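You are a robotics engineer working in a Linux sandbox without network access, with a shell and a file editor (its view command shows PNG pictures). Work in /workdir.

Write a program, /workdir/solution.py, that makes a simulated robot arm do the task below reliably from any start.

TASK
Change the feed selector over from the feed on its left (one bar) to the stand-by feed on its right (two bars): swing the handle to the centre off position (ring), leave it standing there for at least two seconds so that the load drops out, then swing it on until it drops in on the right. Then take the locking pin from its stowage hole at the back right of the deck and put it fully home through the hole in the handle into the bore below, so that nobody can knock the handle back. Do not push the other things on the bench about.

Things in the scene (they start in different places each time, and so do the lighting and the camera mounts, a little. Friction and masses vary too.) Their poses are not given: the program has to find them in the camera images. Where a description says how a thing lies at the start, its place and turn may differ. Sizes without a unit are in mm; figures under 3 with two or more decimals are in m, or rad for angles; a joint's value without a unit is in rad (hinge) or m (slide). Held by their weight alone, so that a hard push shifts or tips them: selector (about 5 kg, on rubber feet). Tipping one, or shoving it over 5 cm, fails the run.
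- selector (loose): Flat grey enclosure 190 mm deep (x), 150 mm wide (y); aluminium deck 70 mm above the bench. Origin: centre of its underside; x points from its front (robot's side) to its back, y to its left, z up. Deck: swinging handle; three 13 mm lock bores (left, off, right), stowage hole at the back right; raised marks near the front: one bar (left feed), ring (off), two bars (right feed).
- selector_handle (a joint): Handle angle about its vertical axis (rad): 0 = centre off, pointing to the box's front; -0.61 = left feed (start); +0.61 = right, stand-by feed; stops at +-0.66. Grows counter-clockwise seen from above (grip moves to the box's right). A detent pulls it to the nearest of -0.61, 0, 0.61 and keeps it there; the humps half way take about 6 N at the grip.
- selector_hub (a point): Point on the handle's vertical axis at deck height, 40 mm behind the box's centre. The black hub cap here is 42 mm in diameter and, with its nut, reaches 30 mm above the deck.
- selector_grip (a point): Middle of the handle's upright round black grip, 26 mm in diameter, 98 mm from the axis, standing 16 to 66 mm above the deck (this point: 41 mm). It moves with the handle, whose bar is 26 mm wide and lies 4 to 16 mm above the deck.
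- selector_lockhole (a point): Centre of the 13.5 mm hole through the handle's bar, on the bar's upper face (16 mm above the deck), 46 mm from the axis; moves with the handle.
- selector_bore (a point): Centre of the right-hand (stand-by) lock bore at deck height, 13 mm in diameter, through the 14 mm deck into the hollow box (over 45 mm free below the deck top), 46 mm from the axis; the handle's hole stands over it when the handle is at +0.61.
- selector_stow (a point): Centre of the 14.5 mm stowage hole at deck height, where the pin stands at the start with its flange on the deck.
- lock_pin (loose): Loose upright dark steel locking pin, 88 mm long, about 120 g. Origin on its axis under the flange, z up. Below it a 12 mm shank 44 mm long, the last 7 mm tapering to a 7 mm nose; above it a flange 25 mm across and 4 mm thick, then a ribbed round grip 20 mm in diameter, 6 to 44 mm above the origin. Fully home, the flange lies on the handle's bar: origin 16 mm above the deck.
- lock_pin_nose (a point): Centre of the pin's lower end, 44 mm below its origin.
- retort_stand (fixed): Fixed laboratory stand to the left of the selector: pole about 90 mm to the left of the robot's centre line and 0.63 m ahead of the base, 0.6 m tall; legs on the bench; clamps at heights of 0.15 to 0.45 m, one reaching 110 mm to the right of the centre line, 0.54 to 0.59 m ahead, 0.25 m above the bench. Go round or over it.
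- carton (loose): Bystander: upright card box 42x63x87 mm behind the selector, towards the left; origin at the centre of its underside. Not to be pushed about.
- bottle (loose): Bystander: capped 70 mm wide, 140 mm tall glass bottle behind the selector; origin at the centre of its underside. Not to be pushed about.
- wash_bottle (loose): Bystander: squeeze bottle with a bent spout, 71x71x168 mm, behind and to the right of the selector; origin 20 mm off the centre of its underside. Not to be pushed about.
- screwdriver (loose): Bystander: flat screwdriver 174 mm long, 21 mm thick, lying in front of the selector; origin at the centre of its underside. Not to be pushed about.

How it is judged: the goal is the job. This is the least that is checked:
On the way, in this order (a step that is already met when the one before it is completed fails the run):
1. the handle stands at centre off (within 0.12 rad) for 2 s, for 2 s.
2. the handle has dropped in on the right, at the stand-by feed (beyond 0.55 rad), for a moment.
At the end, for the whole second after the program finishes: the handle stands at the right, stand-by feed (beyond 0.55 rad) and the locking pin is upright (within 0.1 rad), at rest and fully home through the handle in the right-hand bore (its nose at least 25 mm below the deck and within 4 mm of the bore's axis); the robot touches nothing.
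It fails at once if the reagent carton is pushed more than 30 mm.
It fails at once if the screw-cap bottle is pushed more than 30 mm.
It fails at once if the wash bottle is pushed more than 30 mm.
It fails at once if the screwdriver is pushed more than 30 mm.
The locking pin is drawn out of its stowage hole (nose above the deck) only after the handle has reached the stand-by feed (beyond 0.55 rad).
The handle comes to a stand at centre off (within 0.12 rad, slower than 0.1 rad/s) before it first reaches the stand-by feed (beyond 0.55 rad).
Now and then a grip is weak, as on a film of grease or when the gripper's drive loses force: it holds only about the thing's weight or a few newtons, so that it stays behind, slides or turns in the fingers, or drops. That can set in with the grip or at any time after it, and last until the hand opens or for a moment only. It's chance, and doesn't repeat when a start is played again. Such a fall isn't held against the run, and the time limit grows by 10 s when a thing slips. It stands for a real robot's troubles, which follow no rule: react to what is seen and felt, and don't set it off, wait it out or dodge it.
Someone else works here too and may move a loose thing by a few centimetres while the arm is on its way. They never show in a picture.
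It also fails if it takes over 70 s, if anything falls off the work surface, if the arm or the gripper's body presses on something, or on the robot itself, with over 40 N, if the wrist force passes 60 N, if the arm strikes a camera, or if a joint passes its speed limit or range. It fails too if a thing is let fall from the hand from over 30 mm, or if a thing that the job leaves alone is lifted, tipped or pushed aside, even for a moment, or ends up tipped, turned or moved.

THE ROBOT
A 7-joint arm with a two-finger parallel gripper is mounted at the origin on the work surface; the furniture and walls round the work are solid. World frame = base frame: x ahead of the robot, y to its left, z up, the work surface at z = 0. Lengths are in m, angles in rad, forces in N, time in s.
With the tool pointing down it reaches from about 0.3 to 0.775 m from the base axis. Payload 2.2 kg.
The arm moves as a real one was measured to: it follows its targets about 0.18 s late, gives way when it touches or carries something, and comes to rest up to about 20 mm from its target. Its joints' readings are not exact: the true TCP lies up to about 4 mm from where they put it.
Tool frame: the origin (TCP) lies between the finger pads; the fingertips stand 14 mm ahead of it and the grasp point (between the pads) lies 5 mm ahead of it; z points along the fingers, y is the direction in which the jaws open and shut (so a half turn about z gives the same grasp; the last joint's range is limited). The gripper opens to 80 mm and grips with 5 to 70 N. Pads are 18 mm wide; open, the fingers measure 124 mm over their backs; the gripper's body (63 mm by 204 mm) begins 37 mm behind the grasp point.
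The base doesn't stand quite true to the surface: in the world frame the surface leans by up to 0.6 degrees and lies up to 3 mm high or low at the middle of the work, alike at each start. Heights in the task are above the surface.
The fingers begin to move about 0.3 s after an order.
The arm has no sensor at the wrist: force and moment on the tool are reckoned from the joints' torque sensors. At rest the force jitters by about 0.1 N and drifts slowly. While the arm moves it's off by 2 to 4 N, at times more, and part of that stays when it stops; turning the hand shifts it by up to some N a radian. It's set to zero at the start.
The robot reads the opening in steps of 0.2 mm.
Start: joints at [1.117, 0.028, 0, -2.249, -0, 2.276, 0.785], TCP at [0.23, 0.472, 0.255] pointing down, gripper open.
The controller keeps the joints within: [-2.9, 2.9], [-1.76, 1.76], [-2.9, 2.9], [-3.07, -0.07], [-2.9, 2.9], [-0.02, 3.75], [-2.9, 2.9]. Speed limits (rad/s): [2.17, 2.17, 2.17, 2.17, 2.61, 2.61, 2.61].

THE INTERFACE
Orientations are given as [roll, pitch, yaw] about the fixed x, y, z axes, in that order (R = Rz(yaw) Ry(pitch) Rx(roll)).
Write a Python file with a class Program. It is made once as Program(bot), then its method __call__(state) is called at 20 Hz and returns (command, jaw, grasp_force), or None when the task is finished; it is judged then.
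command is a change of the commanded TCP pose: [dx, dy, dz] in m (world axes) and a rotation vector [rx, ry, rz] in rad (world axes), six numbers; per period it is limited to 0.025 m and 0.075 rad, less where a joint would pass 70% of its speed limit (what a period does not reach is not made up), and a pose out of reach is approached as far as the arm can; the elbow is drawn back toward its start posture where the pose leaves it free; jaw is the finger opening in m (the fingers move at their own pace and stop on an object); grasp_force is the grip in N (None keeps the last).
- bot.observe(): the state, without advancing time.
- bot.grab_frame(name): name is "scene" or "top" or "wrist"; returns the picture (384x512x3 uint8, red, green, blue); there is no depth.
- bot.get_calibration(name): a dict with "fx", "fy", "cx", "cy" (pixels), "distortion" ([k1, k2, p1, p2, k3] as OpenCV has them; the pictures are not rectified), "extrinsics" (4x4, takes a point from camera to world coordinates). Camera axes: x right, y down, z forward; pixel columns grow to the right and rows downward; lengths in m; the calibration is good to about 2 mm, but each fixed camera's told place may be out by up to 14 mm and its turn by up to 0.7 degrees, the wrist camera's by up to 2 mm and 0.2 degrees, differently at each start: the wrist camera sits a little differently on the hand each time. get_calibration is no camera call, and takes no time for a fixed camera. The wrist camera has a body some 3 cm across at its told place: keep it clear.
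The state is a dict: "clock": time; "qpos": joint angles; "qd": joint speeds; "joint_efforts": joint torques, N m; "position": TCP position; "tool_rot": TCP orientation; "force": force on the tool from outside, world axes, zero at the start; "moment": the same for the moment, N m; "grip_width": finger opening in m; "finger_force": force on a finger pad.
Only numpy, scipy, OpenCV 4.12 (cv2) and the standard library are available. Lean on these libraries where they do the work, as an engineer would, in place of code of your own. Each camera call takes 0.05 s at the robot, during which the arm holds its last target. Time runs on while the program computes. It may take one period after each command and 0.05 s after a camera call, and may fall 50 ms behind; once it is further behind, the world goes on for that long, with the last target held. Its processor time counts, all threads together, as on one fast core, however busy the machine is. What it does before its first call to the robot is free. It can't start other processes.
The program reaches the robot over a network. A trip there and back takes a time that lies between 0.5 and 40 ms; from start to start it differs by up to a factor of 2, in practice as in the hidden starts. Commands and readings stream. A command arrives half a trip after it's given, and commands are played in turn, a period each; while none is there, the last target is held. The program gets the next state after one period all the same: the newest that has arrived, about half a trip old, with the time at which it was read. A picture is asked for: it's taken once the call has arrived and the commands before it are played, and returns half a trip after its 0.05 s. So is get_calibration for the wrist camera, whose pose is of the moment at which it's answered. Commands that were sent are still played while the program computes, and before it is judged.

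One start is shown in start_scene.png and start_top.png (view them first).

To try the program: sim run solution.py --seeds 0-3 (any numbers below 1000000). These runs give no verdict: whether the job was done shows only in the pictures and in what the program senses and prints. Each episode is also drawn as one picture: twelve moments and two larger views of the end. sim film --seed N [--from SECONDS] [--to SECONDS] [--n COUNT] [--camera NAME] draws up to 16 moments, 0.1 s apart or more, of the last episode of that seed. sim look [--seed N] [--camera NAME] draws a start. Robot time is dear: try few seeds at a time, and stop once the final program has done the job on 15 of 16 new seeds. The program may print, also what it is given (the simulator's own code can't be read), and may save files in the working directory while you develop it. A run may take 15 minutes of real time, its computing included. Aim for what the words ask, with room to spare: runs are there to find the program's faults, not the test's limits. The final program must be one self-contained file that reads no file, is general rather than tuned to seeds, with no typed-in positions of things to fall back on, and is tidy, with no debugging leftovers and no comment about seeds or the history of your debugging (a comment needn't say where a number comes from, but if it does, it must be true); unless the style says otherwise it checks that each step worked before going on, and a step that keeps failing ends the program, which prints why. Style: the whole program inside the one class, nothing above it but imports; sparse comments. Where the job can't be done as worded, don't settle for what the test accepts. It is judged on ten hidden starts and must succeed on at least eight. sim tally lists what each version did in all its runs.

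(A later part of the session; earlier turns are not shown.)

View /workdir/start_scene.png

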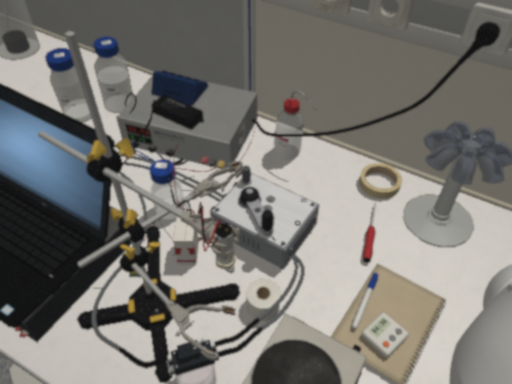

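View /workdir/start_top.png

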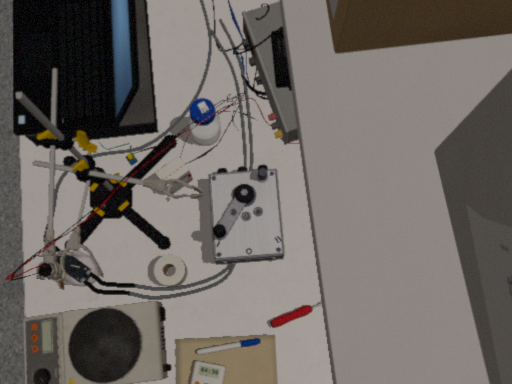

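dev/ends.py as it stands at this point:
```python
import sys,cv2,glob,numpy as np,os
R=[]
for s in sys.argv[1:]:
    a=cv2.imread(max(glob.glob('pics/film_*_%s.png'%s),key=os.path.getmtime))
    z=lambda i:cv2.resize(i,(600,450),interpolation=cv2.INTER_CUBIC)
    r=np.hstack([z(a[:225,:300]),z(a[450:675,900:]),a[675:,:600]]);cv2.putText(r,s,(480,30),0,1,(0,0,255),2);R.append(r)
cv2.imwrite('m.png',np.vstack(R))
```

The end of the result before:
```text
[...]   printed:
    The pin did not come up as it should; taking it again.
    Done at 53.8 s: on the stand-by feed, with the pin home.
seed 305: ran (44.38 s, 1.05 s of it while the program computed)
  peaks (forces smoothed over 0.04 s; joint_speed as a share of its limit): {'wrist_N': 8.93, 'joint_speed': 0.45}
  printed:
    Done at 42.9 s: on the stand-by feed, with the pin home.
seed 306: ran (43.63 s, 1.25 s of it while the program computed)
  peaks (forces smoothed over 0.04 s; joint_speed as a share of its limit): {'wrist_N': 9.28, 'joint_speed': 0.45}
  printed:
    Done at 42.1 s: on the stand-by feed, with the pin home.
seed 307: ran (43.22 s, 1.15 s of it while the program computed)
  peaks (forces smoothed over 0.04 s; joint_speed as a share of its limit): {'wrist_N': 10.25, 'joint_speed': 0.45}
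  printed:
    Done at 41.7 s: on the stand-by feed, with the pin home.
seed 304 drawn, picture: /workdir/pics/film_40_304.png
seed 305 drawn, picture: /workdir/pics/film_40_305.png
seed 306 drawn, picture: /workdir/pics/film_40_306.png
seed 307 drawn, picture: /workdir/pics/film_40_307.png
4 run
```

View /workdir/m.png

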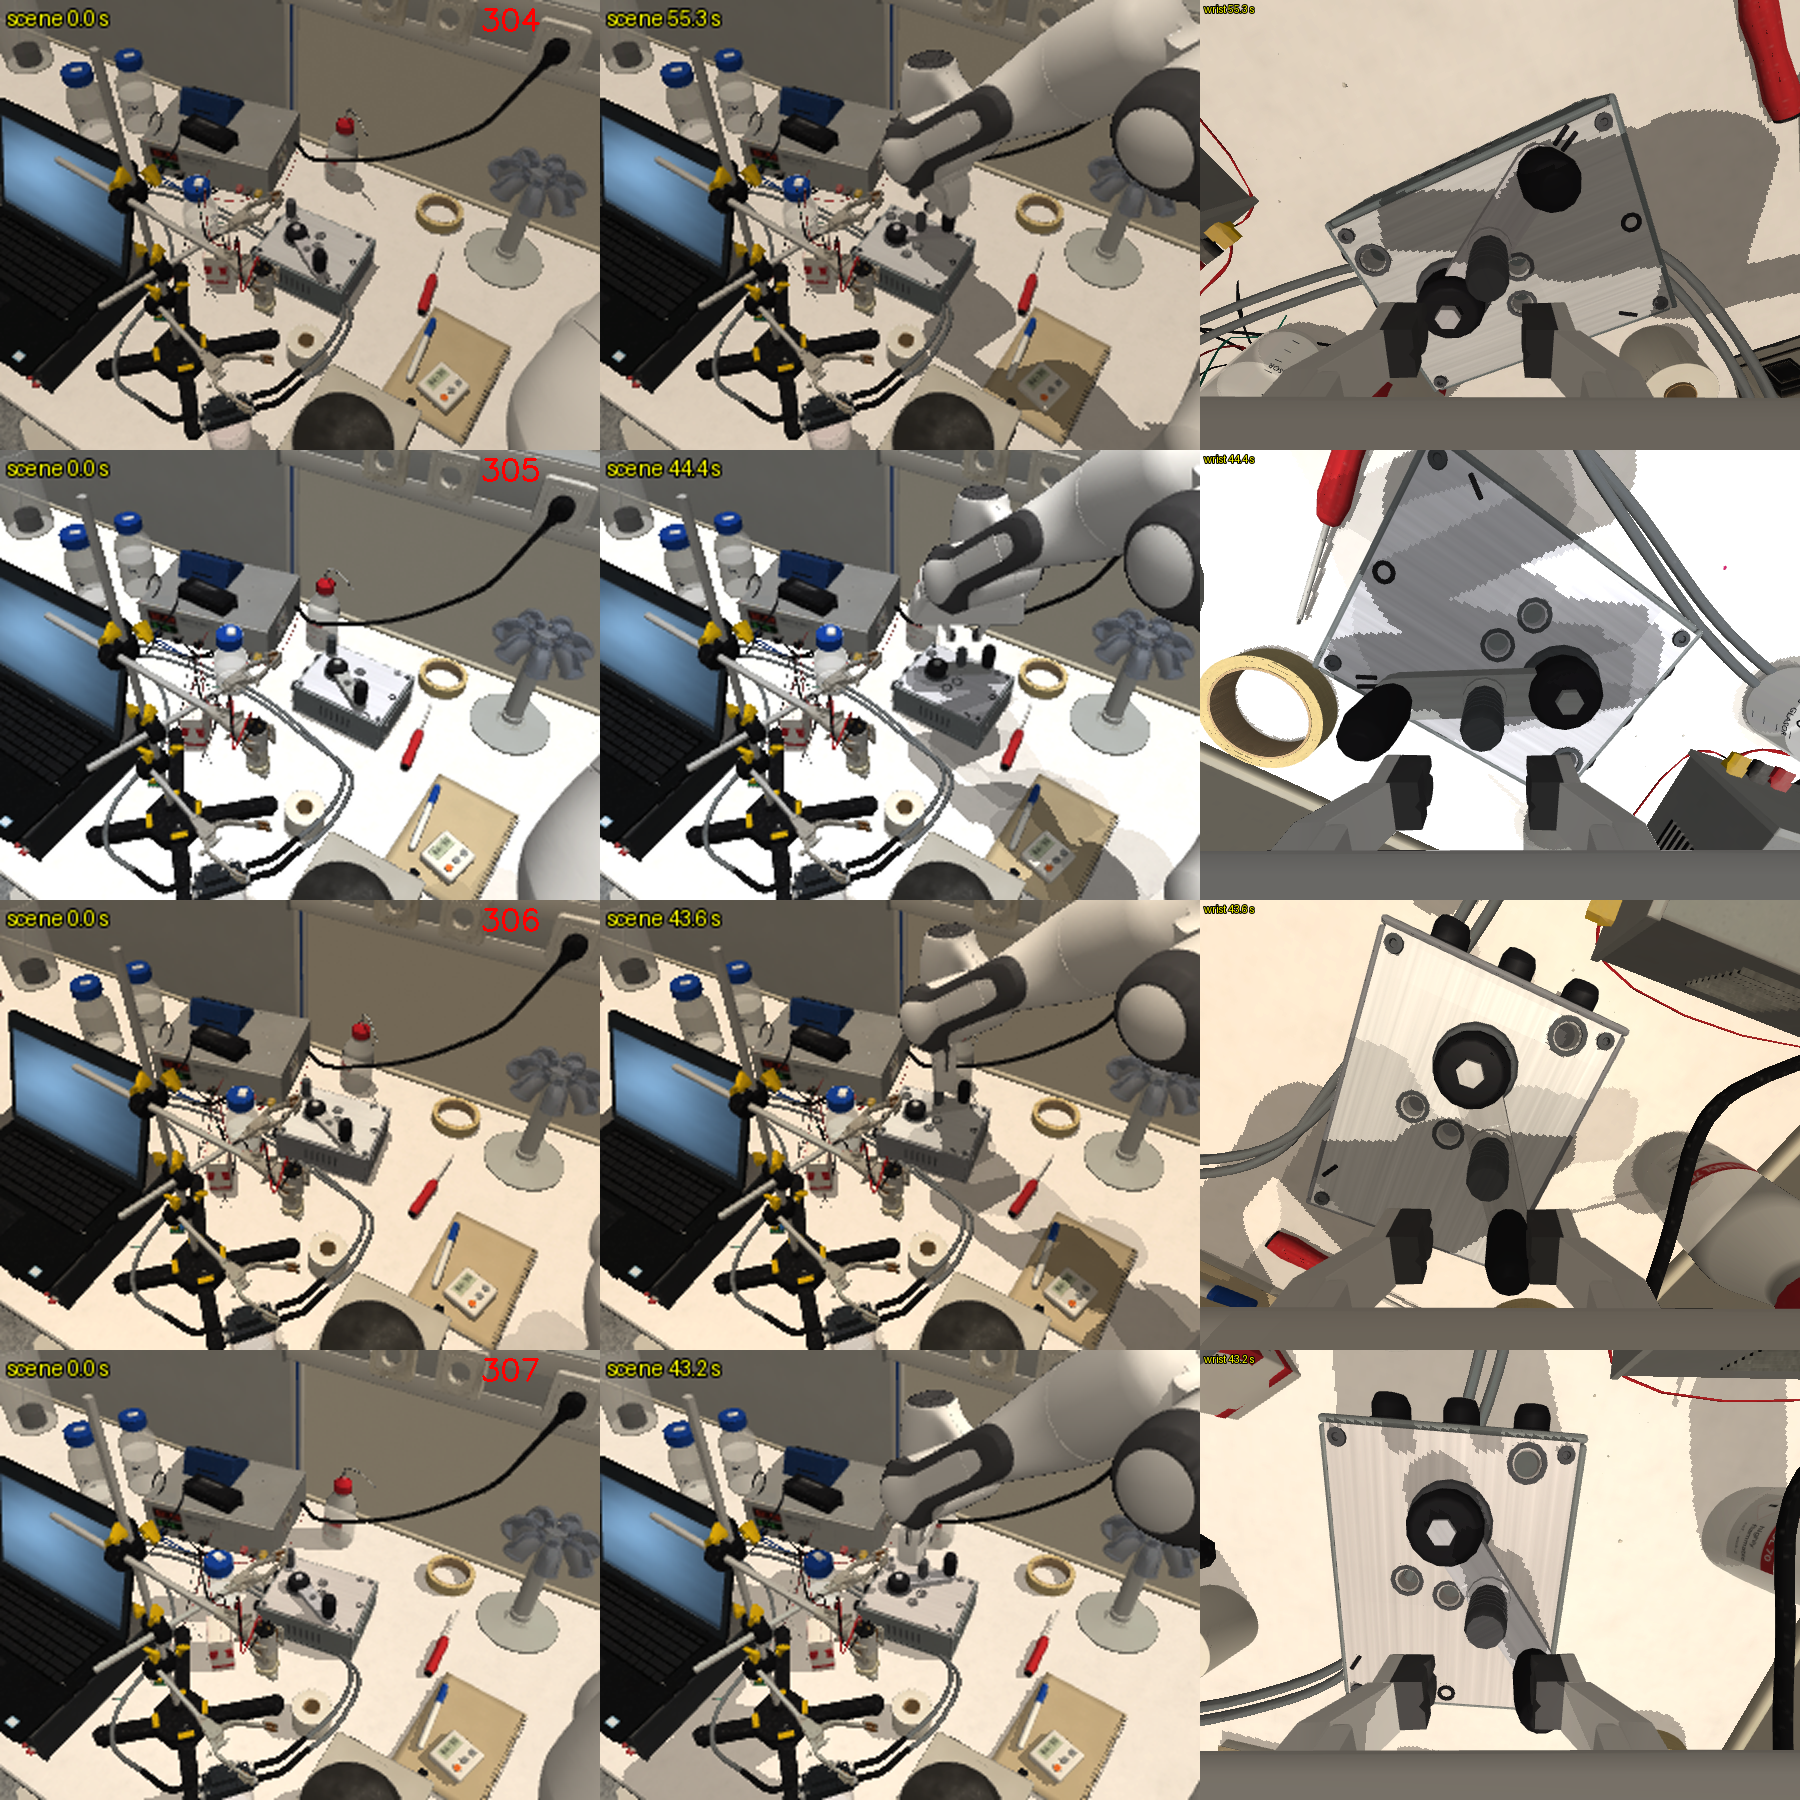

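```bash
cd /workdir && cp $(sim film --seed 304 --from 28.5 --to 34.5 --n 16 --camera wrist | grep -o '/workdir/pics/[^ ]*png') m.png
```

View /workdir/m.png

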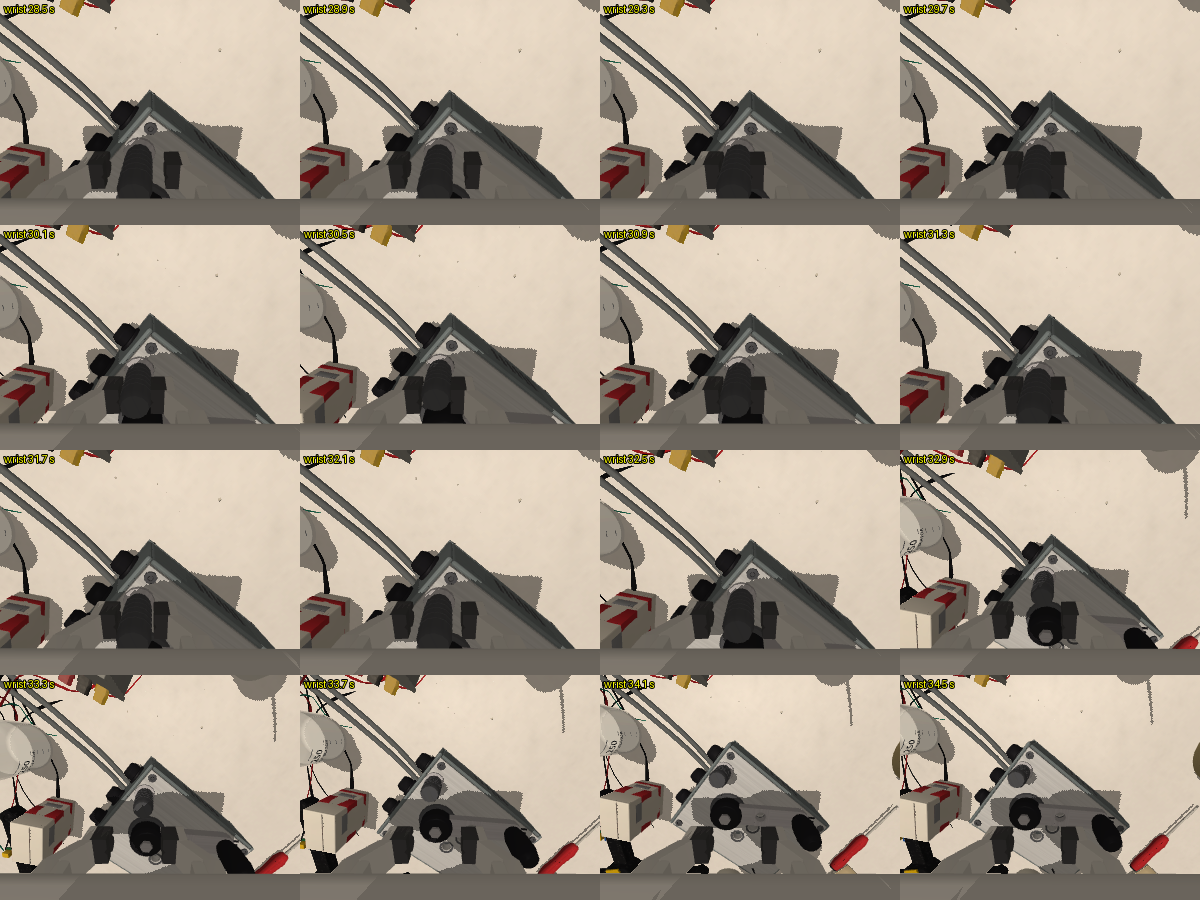

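```bash
cd /workdir && sim run solution.py --seeds 308-311 && python3 dev/ends.py 308 309 310 311
```

View /workdir/m.png

```text
seed 308: ran (42.35 s, 1.02 s of it while the program computed)
  peaks (forces smoothed over 0.04 s; joint_speed as a share of its limit): {'wrist_N': 12.62, 'joint_speed': 0.45}
  printed:
    Done at 40.8 s: on the stand-by feed, with the pin home.
seed 309: ran (43.67 s, 1.11 s of it while the program computed)
  peaks (forces smoothed over 0.04 s; joint_speed as a share of its limit): {'wrist_N': 9.1, 'joint_speed': 0.45}
  printed:
    Done at 42.1 s: on the stand-by feed, with the pin home.
seed 310: ran (41.92 s, 1.01 s of it while the program computed)
  peaks (forces smoothed over 0.04 s; joint_speed as a share of its limit): {'wrist_N': 10.05, 'joint_speed': 0.45}
  printed:
    Done at 40.4 s: on the stand-by feed, with the pin home.
seed 311: ran (44.74 s, 1.01 s of it while the program computed)
  peaks (forces smoothed over 0.04 s; joint_speed as a share of its limit): {'wrist_N': 11.08, 'joint_speed': 0.45}
  printed:
    Done at 43.2 s: on the stand-by feed, with the pin home.
seed 308 drawn, picture: /workdir/pics/film_44_308.png
seed 309 drawn, picture: /workdir/pics/film_44_309.png
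seed 310 drawn, picture: /workdir/pics/film_44_310.png
seed 311 drawn, picture: /workdir/pics/film_44_311.png
4 run
```

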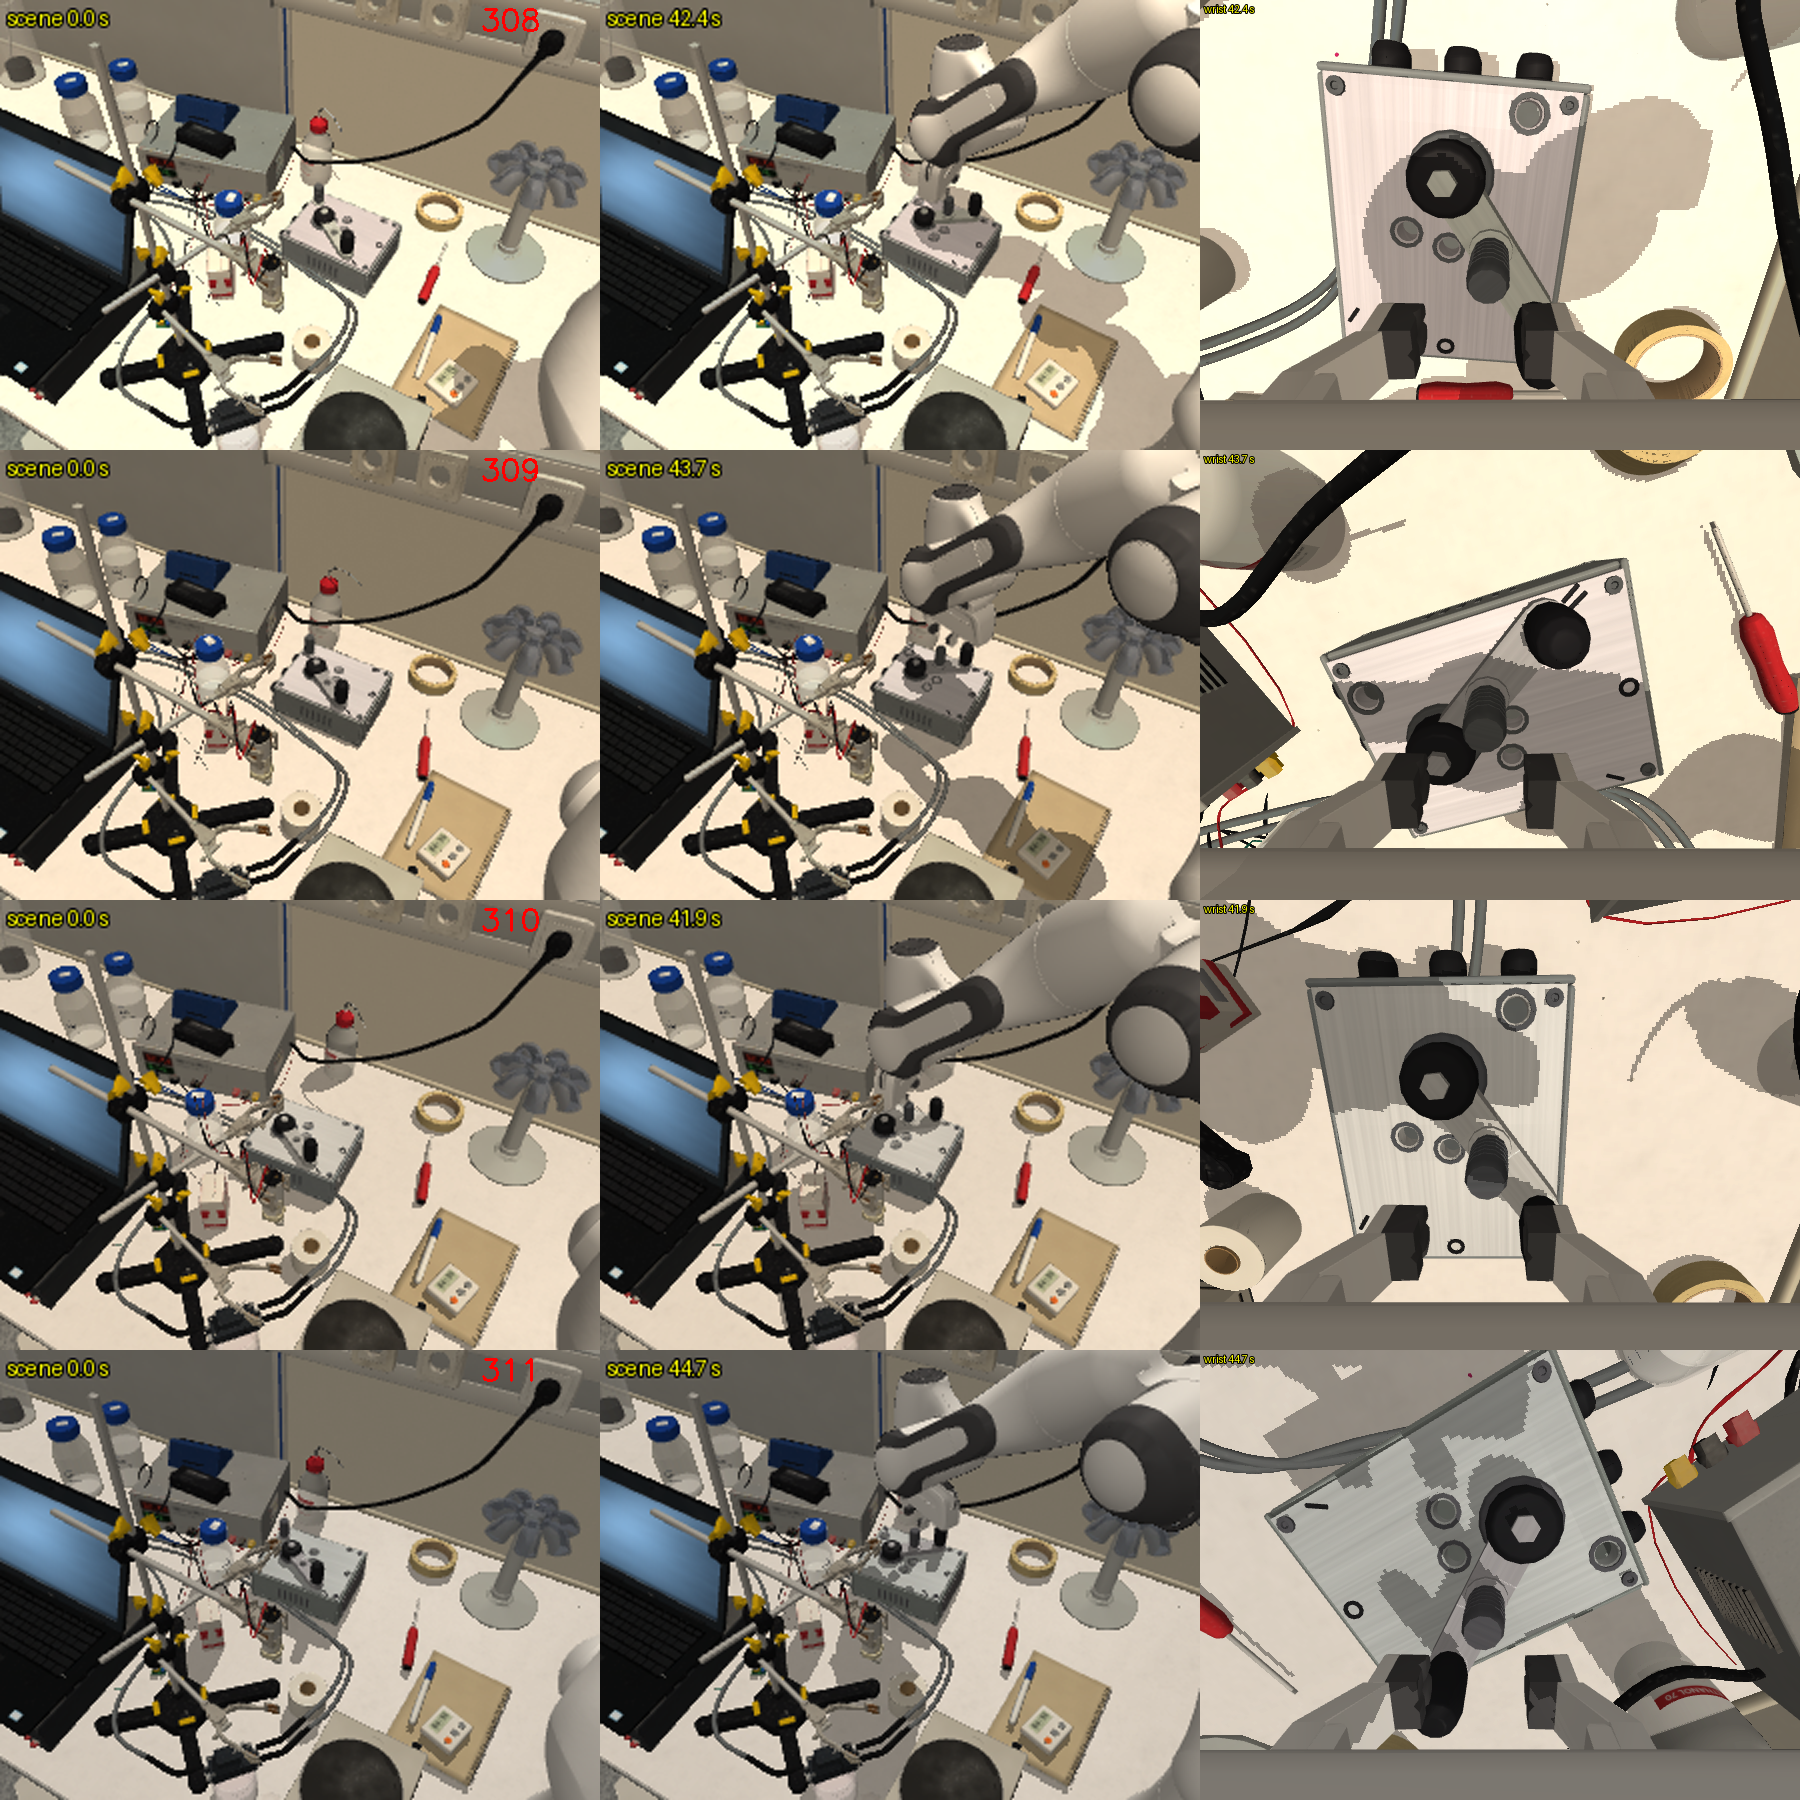

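```bash
cd /workdir && sim run solution.py --seeds 312-315 && python3 dev/ends.py 312 313 314 315; md5sum solution.py; sim tally | tail -30
```

View /workdir/m.png

```bash
cd /workdir && sed -n '1,90p;545,680p' solution.py; grep -n "open(\|seed\|dbg\|agreed" solution.py; wc -l solution.py
```

```text
seed 312: ran (45.73 s, 1.12 s of it while the program computed)
  peaks (forces smoothed over 0.04 s; joint_speed as a share of its limit): {'wrist_N': 8.61, 'joint_speed': 0.45}
  printed:
    Done at 44.2 s: on the stand-by feed, with the pin home.
seed 313: ran (44.52 s, 1.05 s of it while the program computed)
  peaks (forces smoothed over 0.04 s; joint_speed as a share of its limit): {'wrist_N': 11.12, 'joint_speed': 0.45}
  printed:
    Done at 43.0 s: on the stand-by feed, with the pin home.
seed 314: ran (44.55 s, 1.08 s of it while the program computed)
  peaks (forces smoothed over 0.04 s; joint_speed as a share of its limit): {'wrist_N': 9.14, 'joint_speed': 0.45}
  printed:
    Done at 43.0 s: on the stand-by feed, with the pin home.
seed 315: ran (41.33 s, 1.05 s of it while the program computed)
  peaks (forces smoothed over 0.04 s; joint_speed as a share of its limit): {'wrist_N': 9.09, 'joint_speed': 0.45}
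  printed:
    Done at 39.8 s: on the stand-by feed, with the pin home.
seed 312 drawn, picture: /workdir/pics/film_48_312.png
seed 313 drawn, picture: /workdir/pics/film_48_313.png
seed 314 drawn, picture: /workdir/pics/film_48_314.png
seed 315 drawn, picture: /workdir/pics/film_48_315.png
4 run
336e6a50684c62c2ed3585fbb58e7e41  solution.py
versions 1-3: 3 runs
version 4, dev/try.py: 1 runs, on seeds 1; peak wrist force 14 N, highest fall 0 mm, largest shift of a thing to be left alone 0 mm
version 5, dev/try.py: 1 runs, on seeds 10; peak wrist force 8 N, highest fall 0 mm, largest shift of a thing to be left alone 0 mm
version 6, dev/try.py: 2 runs, on seeds 3,8; peak wrist force 23 N, highest fall 0 mm, largest shift of a thing to be left alone 0 mm
version 7, dev/try.py: 1 runs, on seeds 3; peak wrist force 9 N, highest fall 0 mm, largest shift of a thing to be left alone 0 mm
version 8, dev/try.py: 1 runs, on seeds 3; peak wrist force 9 N, highest fall 0 mm, largest shift of a thing to be left alone 0 mm
version 9, dev/try.py: 8 runs, on seeds 20-27; peak wrist force 13 N, highest fall 0 mm, largest shift of a thing to be left alone 0 mm
version 10, dev/try.py: 1 runs, on seeds 20; peak wrist force 11 N, highest fall 20 mm, largest shift of a thing to be left alone 0 mm
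version 11, dev/try.py: 1 runs, on seeds 22; peak wrist force 10 N, highest fall 0 mm, largest shift of a thing to be left alone 0 mm
version 12, solution.py: 8 runs, on seeds 100-107; peak wrist force 9 N, highest fall 0 mm, largest shift of a thing to be left alone 0 mm
version 13, solution.py: 4 runs, on seeds 200-203; peak wrist force 10 N, highest fall 0 mm, largest shift of a thing to be left alone 0 mm
version 14, dev/try.py: 1 runs, on seeds 202; peak wrist force 9 N, highest fall 0 mm, largest shift of a thing to be left alone 0 mm
version 15, solution.py as it stands: 16 runs, on seeds 300-315; peak wrist force 13 N, highest fall 0 mm, largest shift of a thing to be left alone 0 mm
```

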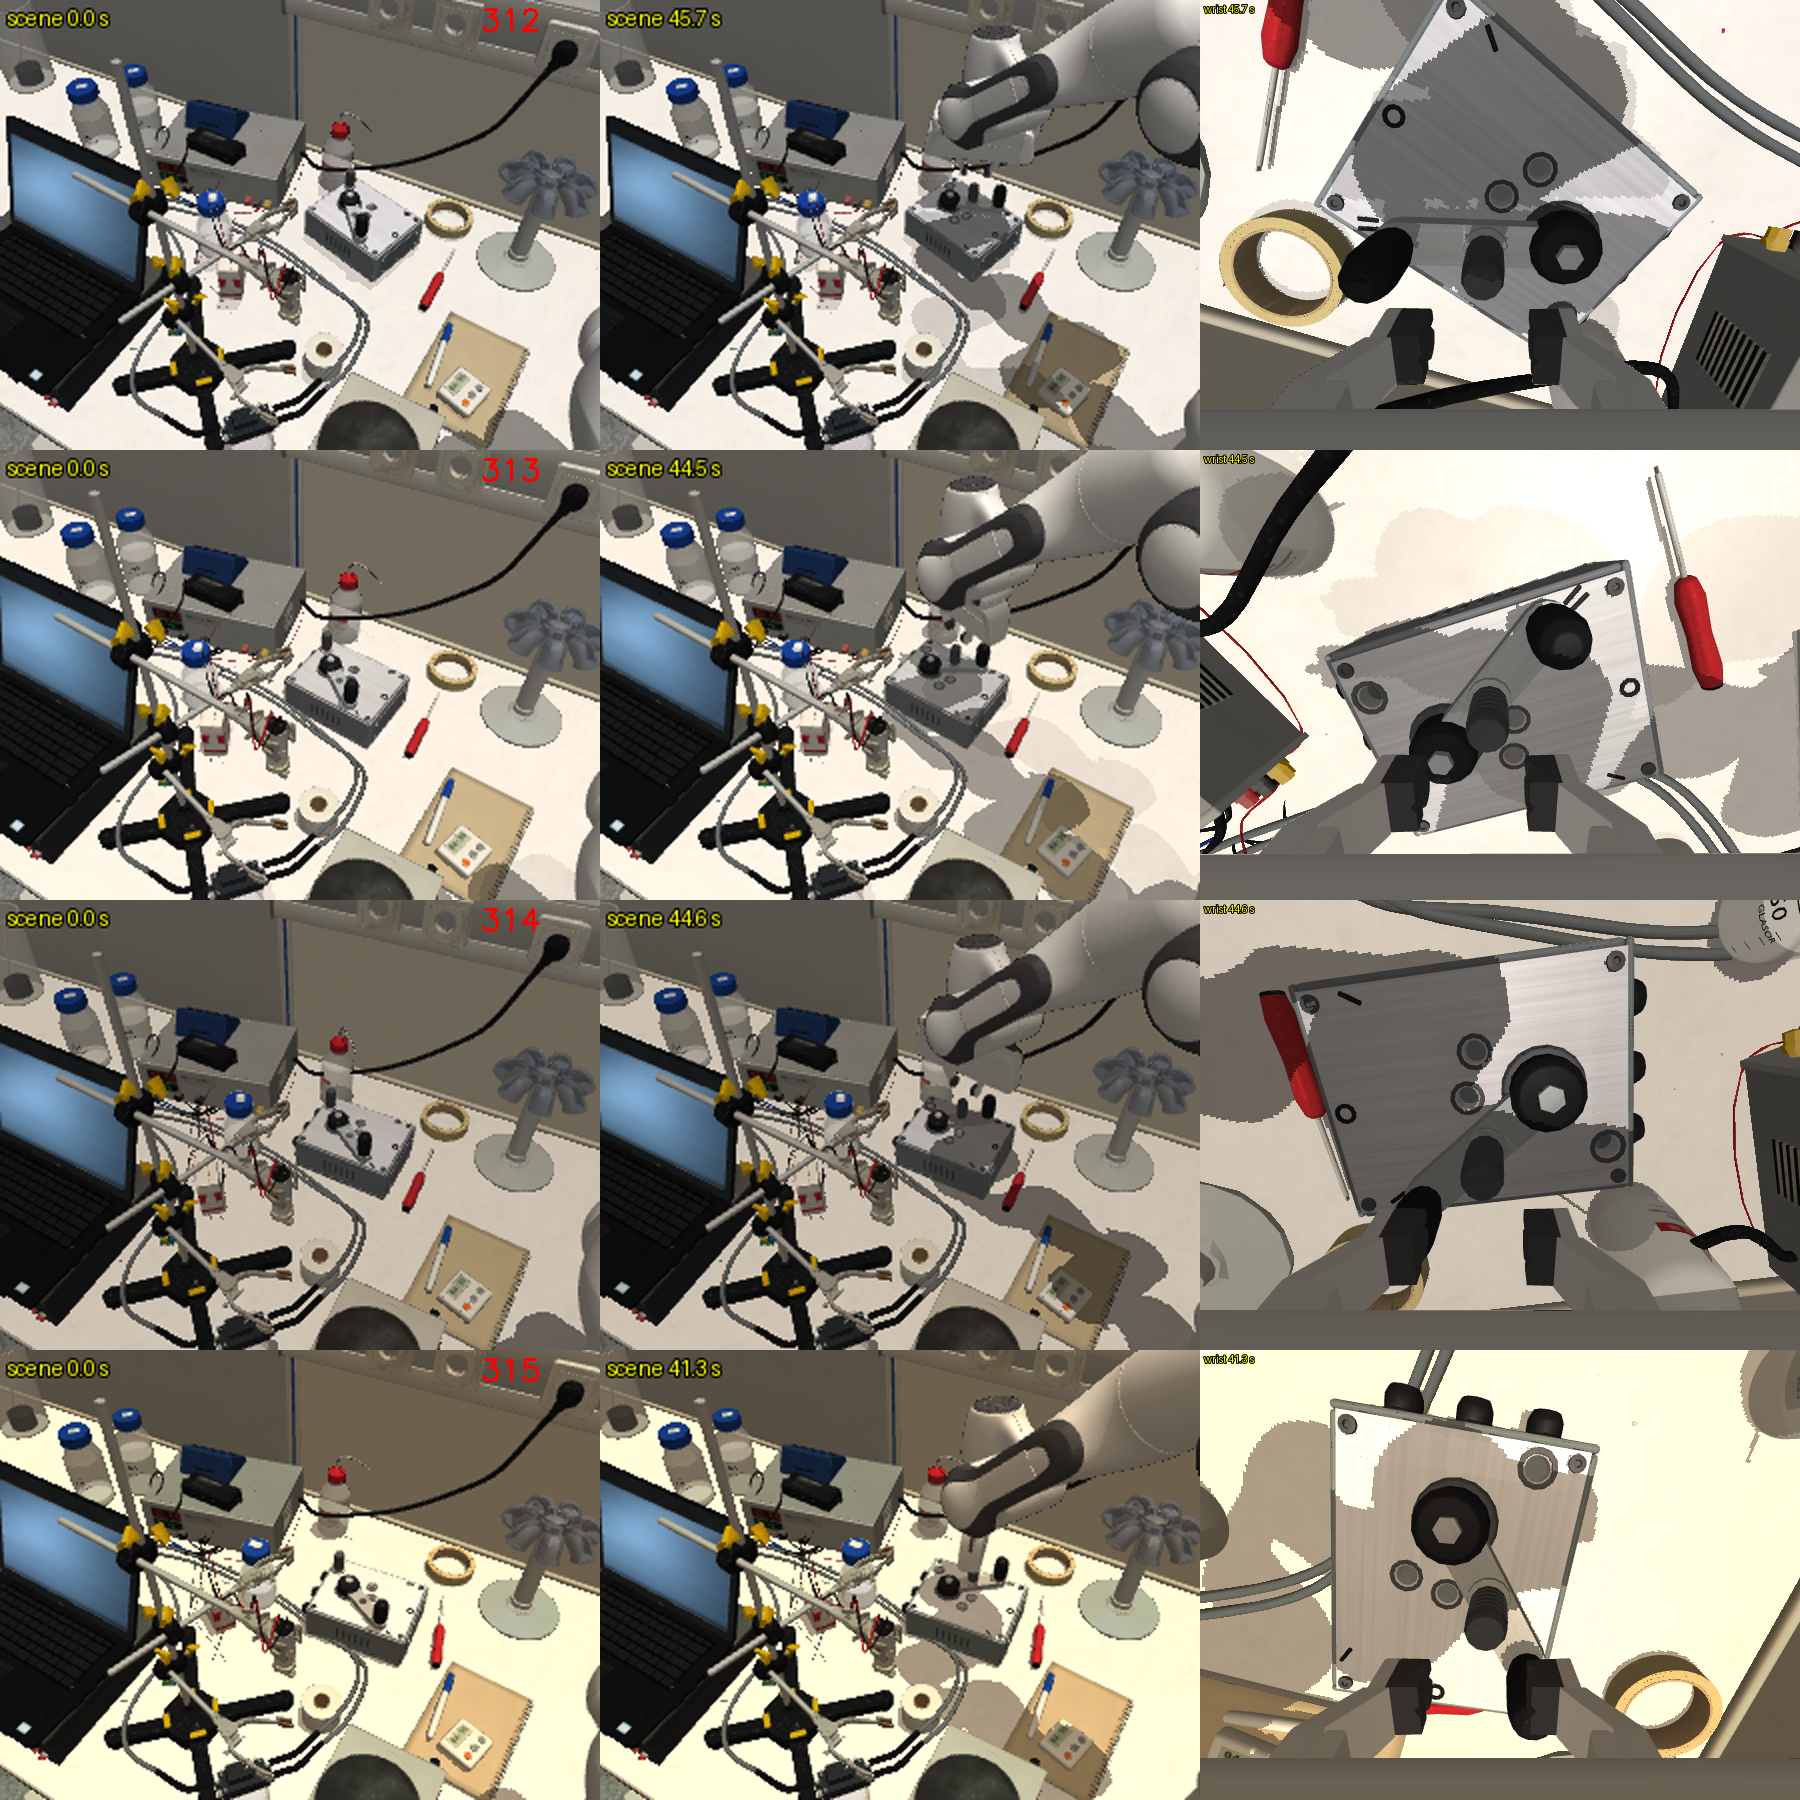

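```text
import itertools

import cv2
import numpy as np
from scipy.optimize import least_squares
from scipy.spatial.transform import Rotation


class Program:
    """Swings the feed selector from left through off to right, then locks it with the pin."""

    class Failed(Exception):
        pass

    DT = 0.05
    UP = np.array([0.0, 0.0, 1.0])

    # Selector frame: origin at the middle of the deck's top face.
    DECK = 0.070
    HUB = np.array([0.040, 0.0, 0.0])
    PLATE = np.array([0.090, 0.070, 0.0])
    STOW = np.array([0.077, -0.042, 0.0])
    FEED, HOLE_ARM, GRIP_ARM, BAR_TOP = 0.61, 0.046, 0.098, 0.016
    GRIP_RINGS = np.array([[16, 10.1], [30, 12.7], [50, 12.7], [60, 10.6], [66, 6.6]]) / 1000
    WAYPOINT = np.array([0.024, -0.045, 0.0])
    PIN_HALF = 0.044
    PIN_HOLD = 0.022
    HOME_DEPTH = 0.026
    PIN_VIEW = np.array([-0.035, 0.0, 0.09])
    GRASP_POINT = np.array([0.0, 0.0, 0.005])

    # Round marks, as bands of (outer radius, brightness).
    SCREW = ((0.005, 0), (0.008, 1))
    RING = ((0.0038, 1), (0.0062, 0), (0.009, 1))
    BORE = ((0.0102, 0), (0.013, 1))
    NUT = ((0.0068, 1), (0.014, 0))
    MARKS = (((0.083, 0.063, 0), SCREW), ((0.083, -0.063, 0), SCREW),
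             ((-0.083, 0.063, 0), SCREW), ((-0.083, -0.063, 0), SCREW),
             ((-0.080, 0, 0), RING), ((0.040, 0, 0.030), NUT), ((-0.006, 0, 0), BORE),
             ((0.0023, 0.02635, 0), BORE), ((0.0023, -0.02635, 0), BORE))

    # The hand as boxes in the tool frame: (centre, half size).
    HAND = np.array([[[0, 0, -0.009], [0.010, 0.038, 0.023]],
                     [[0, 0, -0.065], [0.032, 0.102, 0.033]],
                     [[0.055, 0.005, -0.080], [0.030, 0.020, 0.017]],
                     [[0, 0, -0.130], [0.043, 0.050, 0.035]],
                     [[0, 0, -0.220], [0.060, 0.060, 0.055]]])
    # The arm's links (a, d, twist in quarter turns), and how it yields at its joints and at the tool.
    LINKS = ((0, 0.333, 0), (0, 0, -1), (0, 0.316, 1), (0.0825, 0, 1), (-0.0825, 0.384, -1), (0, 0, 1),
             (0.088, 0, 1))
    JOINT_STIFFNESS = np.diag([40, 30, 50, 25, 35, 25, 10])
    JOINT_DAMPING = np.array([5.0, 5.2, 3.0, 5.2, 2.5, 2.1, 1.3])
    JOINT_FRICTION = np.array([0.15, 0.68, 0.15, 0.70, 0.50, 0.48, 0.24])
    TOOL_STIFFNESS = np.diag([170, 170, 170, 2, 2, 2])
    TOOL_DAMPING, TOOL_MASS = 13.0, 2.4
    WALL_Y = -0.53
    SURVEY = np.array([0.46, -0.25, 0.32])

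    def __init__(self, bot):
        self.bot = bot
        self.state = bot.observe()
        self.calib = bot.get_calibration("wrist")
        self.hand_eye = np.linalg.inv(self.tool_pose()) @ self.calib["extrinsics"]
        self.lens = np.array([[self.calib["fx"], 0, self.calib["cx"]],
                              [0, self.calib["fy"], self.calib["cy"]], [0, 0, 1]])
        self.stand()
        self.sent = self.goal
        self.trim = np.zeros(6)
        self.trimming, self.firmness = 1.0, np.ones(6)
        self.slip = np.zeros(7)
        self.jaw, self.grip_force = 0.08, 40.0
        self.box = self.held = None
        self.bottles = {}
        self.steps = self.job()

    def __call__(self, state):
        self.state = state
        try:
            next(self.steps)
        except StopIteration:
            print(f"Done at {state['clock']:.1f} s: on the stand-by feed, with the pin home.")
            return None
        except self.Failed as why:
            print(f"Stopped at {state['clock']:.1f} s: {why}")
            return None
        return self.servo(), self.jaw, self.grip_force

    # ---- motion; poses are (position, Rotation) ----

    def reading(self):
    # ---- the job ----

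    def job(self):
        yield from self.go_round_stand()
        yield from self.survey()
        yield from self.change_over()
        yield from self.lock()

    def go_round_stand(self):
        start, rotation = self.goal
        bearing, radius = np.arctan2(start[1], start[0]), 0.30
        yaw = rotation.as_euler("xyz")[2]

        def around(u):
            angle = bearing + u * (-0.45 - bearing)
            return (np.array([radius * np.cos(angle), radius * np.sin(angle), 0.32]),
                    self.attitude(yaw + u * (-0.45 - yaw), 0))

        yield from self.travel(around(0), 0.22)
        if not (yield from self.follow(around, 2.3, 25.0)):
            raise self.Failed("the arm ran into something on its way round the stand")

    def survey(self):
        """Look at the selector and what stands behind it from high up."""
        place = self.SURVEY.copy()
        if self.box is not None:
            place[0], place[2] = np.clip(self.apply(self.box, self.STOW)[0] - 0.09, 0.46, 0.55), 0.29
        for offset in ((0, 0, 0), (0.02, -0.04, -0.02), (-0.03, 0.02, 0)):
            yield from self.travel((place + offset, self.attitude(-0.45, 0.4)), 0.16)
            yield from self.settle(0.01)
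            if self.look():
                self.find_bottles()
                return
        raise self.Failed("the selector is not to be seen")

    def box_yaw(self):
        return np.arctan2(self.box[1, 0], self.box[0, 0])

    def hover(self, target, tolerance=0.003):
        """Go to target(), looking again until the selector is where it was last seen."""
        for _ in range(4):
            yield from self.travel(target())
            yield from self.settle(tolerance)
            if not self.look():
                return False
            if np.linalg.norm(target()[0] - self.goal[0]) < 0.006:
                return True
        return False

    def grip_pose(self, angle, stance, back=0.0, up=0.0):
        """Hand pose astride the grip. It leans only towards the base, which keeps the elbow up."""
        twist, lean = stance
        share = np.clip(0.5 - 0.5 * angle / self.FEED, 0, 1)
        yaw = self.box_yaw() + twist * share
        point = self.apply(self.box, self.on_handle(angle, self.GRIP_ARM, 0.045))
        point += [-back * np.cos(yaw), -back * np.sin(yaw), up]
        bearing = np.arctan2(point[1], point[0])
        lean = 0.1 + (lean - 0.1) * share
        return self.pads_at(point, self.attitude(bearing, lean) * Rotation.from_euler("z", bearing - yaw))

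    def plan_handle(self, angle):
        """The stance, and the way in from the front or from above, with most room."""
        spheres = self.obstacles(False)
        plans = []
        for twist, lean, back in itertools.product((-0.6, -0.4, -0.2, 0.0), (0.1, 0.2, 0.3), (0.02, 0.04, 0.06)):
            stance, entry = (twist, lean), np.array([back, max(0.08 - 2 * back, 0)])
            poses = [self.grip_pose(angle, stance, *(share * entry)) for share in (0.5, 1)]
            poses += [self.grip_pose(a, stance) for a in (angle, -0.3, 0)]
            poses += [self.grip_pose(angle, stance, back + 0.01, up) for up in (0.045, 0.07)]
            plans.append((self.crowding(poses, spheres).max() + 0.3 * lean - 0.05 * twist + back,
                          stance, tuple(entry)))
        return min(plans)[1:]

    def change_over(self):
        """Swing the handle to off, let it rest there, and swing it on to the stand-by feed."""
        expected, rested = -self.FEED, False
        for _ in range(3):
            stance, (back, up) = self.plan_handle(expected)
            self.jaw, angle = 0.06, None
            if (yield from self.hover(lambda: self.grip_pose(expected, stance, back + 0.01, 0.045), 0.006)):
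                angle = yield from self.straddle(stance, back, up)
                if angle is not None and not rested:
                    angle = yield from self.swing(angle, 0.0, stance)
                    rested = yield from self.rest_at_off(angle)
                if angle is not None and rested:
                    angle = yield from self.swing(angle, self.FEED, stance)
                self.jaw = 0.05
                if angle is not None and angle > 0.57:
                    yield from self.rise(0.035, 0.12)
                else:
                    yield from self.wait(0.5)
                    yield from self.travel((self.goal[0] + [-back, 0, 0.035], self.goal[1]), 0.08)
            yield from self.survey()
            seen = self.handle_angle()
            expected = next(a for a in (seen, angle, expected) if a is not None)
            if rested and expected > 0.57:
                return
            print("The handle is not changed over yet; trying again.")
        raise self.Failed("the handle could not be changed over")

    def straddle(self, stance, back, up):
        """Bring the open fingers on either side of the grip; returns the handle angle."""
        angle = self.handle_angle()
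        if angle is None:
            return None
        yield from self.travel(self.grip_pose(angle, stance, back, up), 0.1)
        if not (yield from self.move(self.grip_pose(angle, stance), 0.06, 12.0)):
            return None
        yield from self.settle(0.003)
        angle = self.handle_angle() if self.look() else None
        if angle is None or np.linalg.norm(self.grip_pose(angle, stance)[0] - self.goal[0]) > 0.012:
            return None
        self.jaw = 0.030
        yield from self.travel(self.grip_pose(angle, stance), 0.05)
        return angle

    def swing(self, start, end, stance):
        """Lead the grip between loosely closed fingers, free it, and see where it stands."""
        yield from self.set_jaw(0.030)
        self.trimming = 0.2
        yield from self.follow(lambda u: self.grip_pose(start + u * (end - start), stance),
                               0.4 + 2.2 * abs(end - start), 22.0)
        self.trimming = 1.0
        yield from self.settle(0.003, 0.6)
        yield from self.set_jaw(0.042)
        return self.handle_angle() if self.look() else None

    def rest_at_off(self, angle):
        if angle is None or abs(angle) > 0.08:
            return False
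        yield from self.wait(2.3)
        angle = self.handle_angle() if self.look() else None
        return angle is not None and abs(angle) < 0.08

    def pin_pose(self, origin, yaw):
        """Hand pose for taking the pin that stands with its origin at a point of the selector."""
908 solution.py
```

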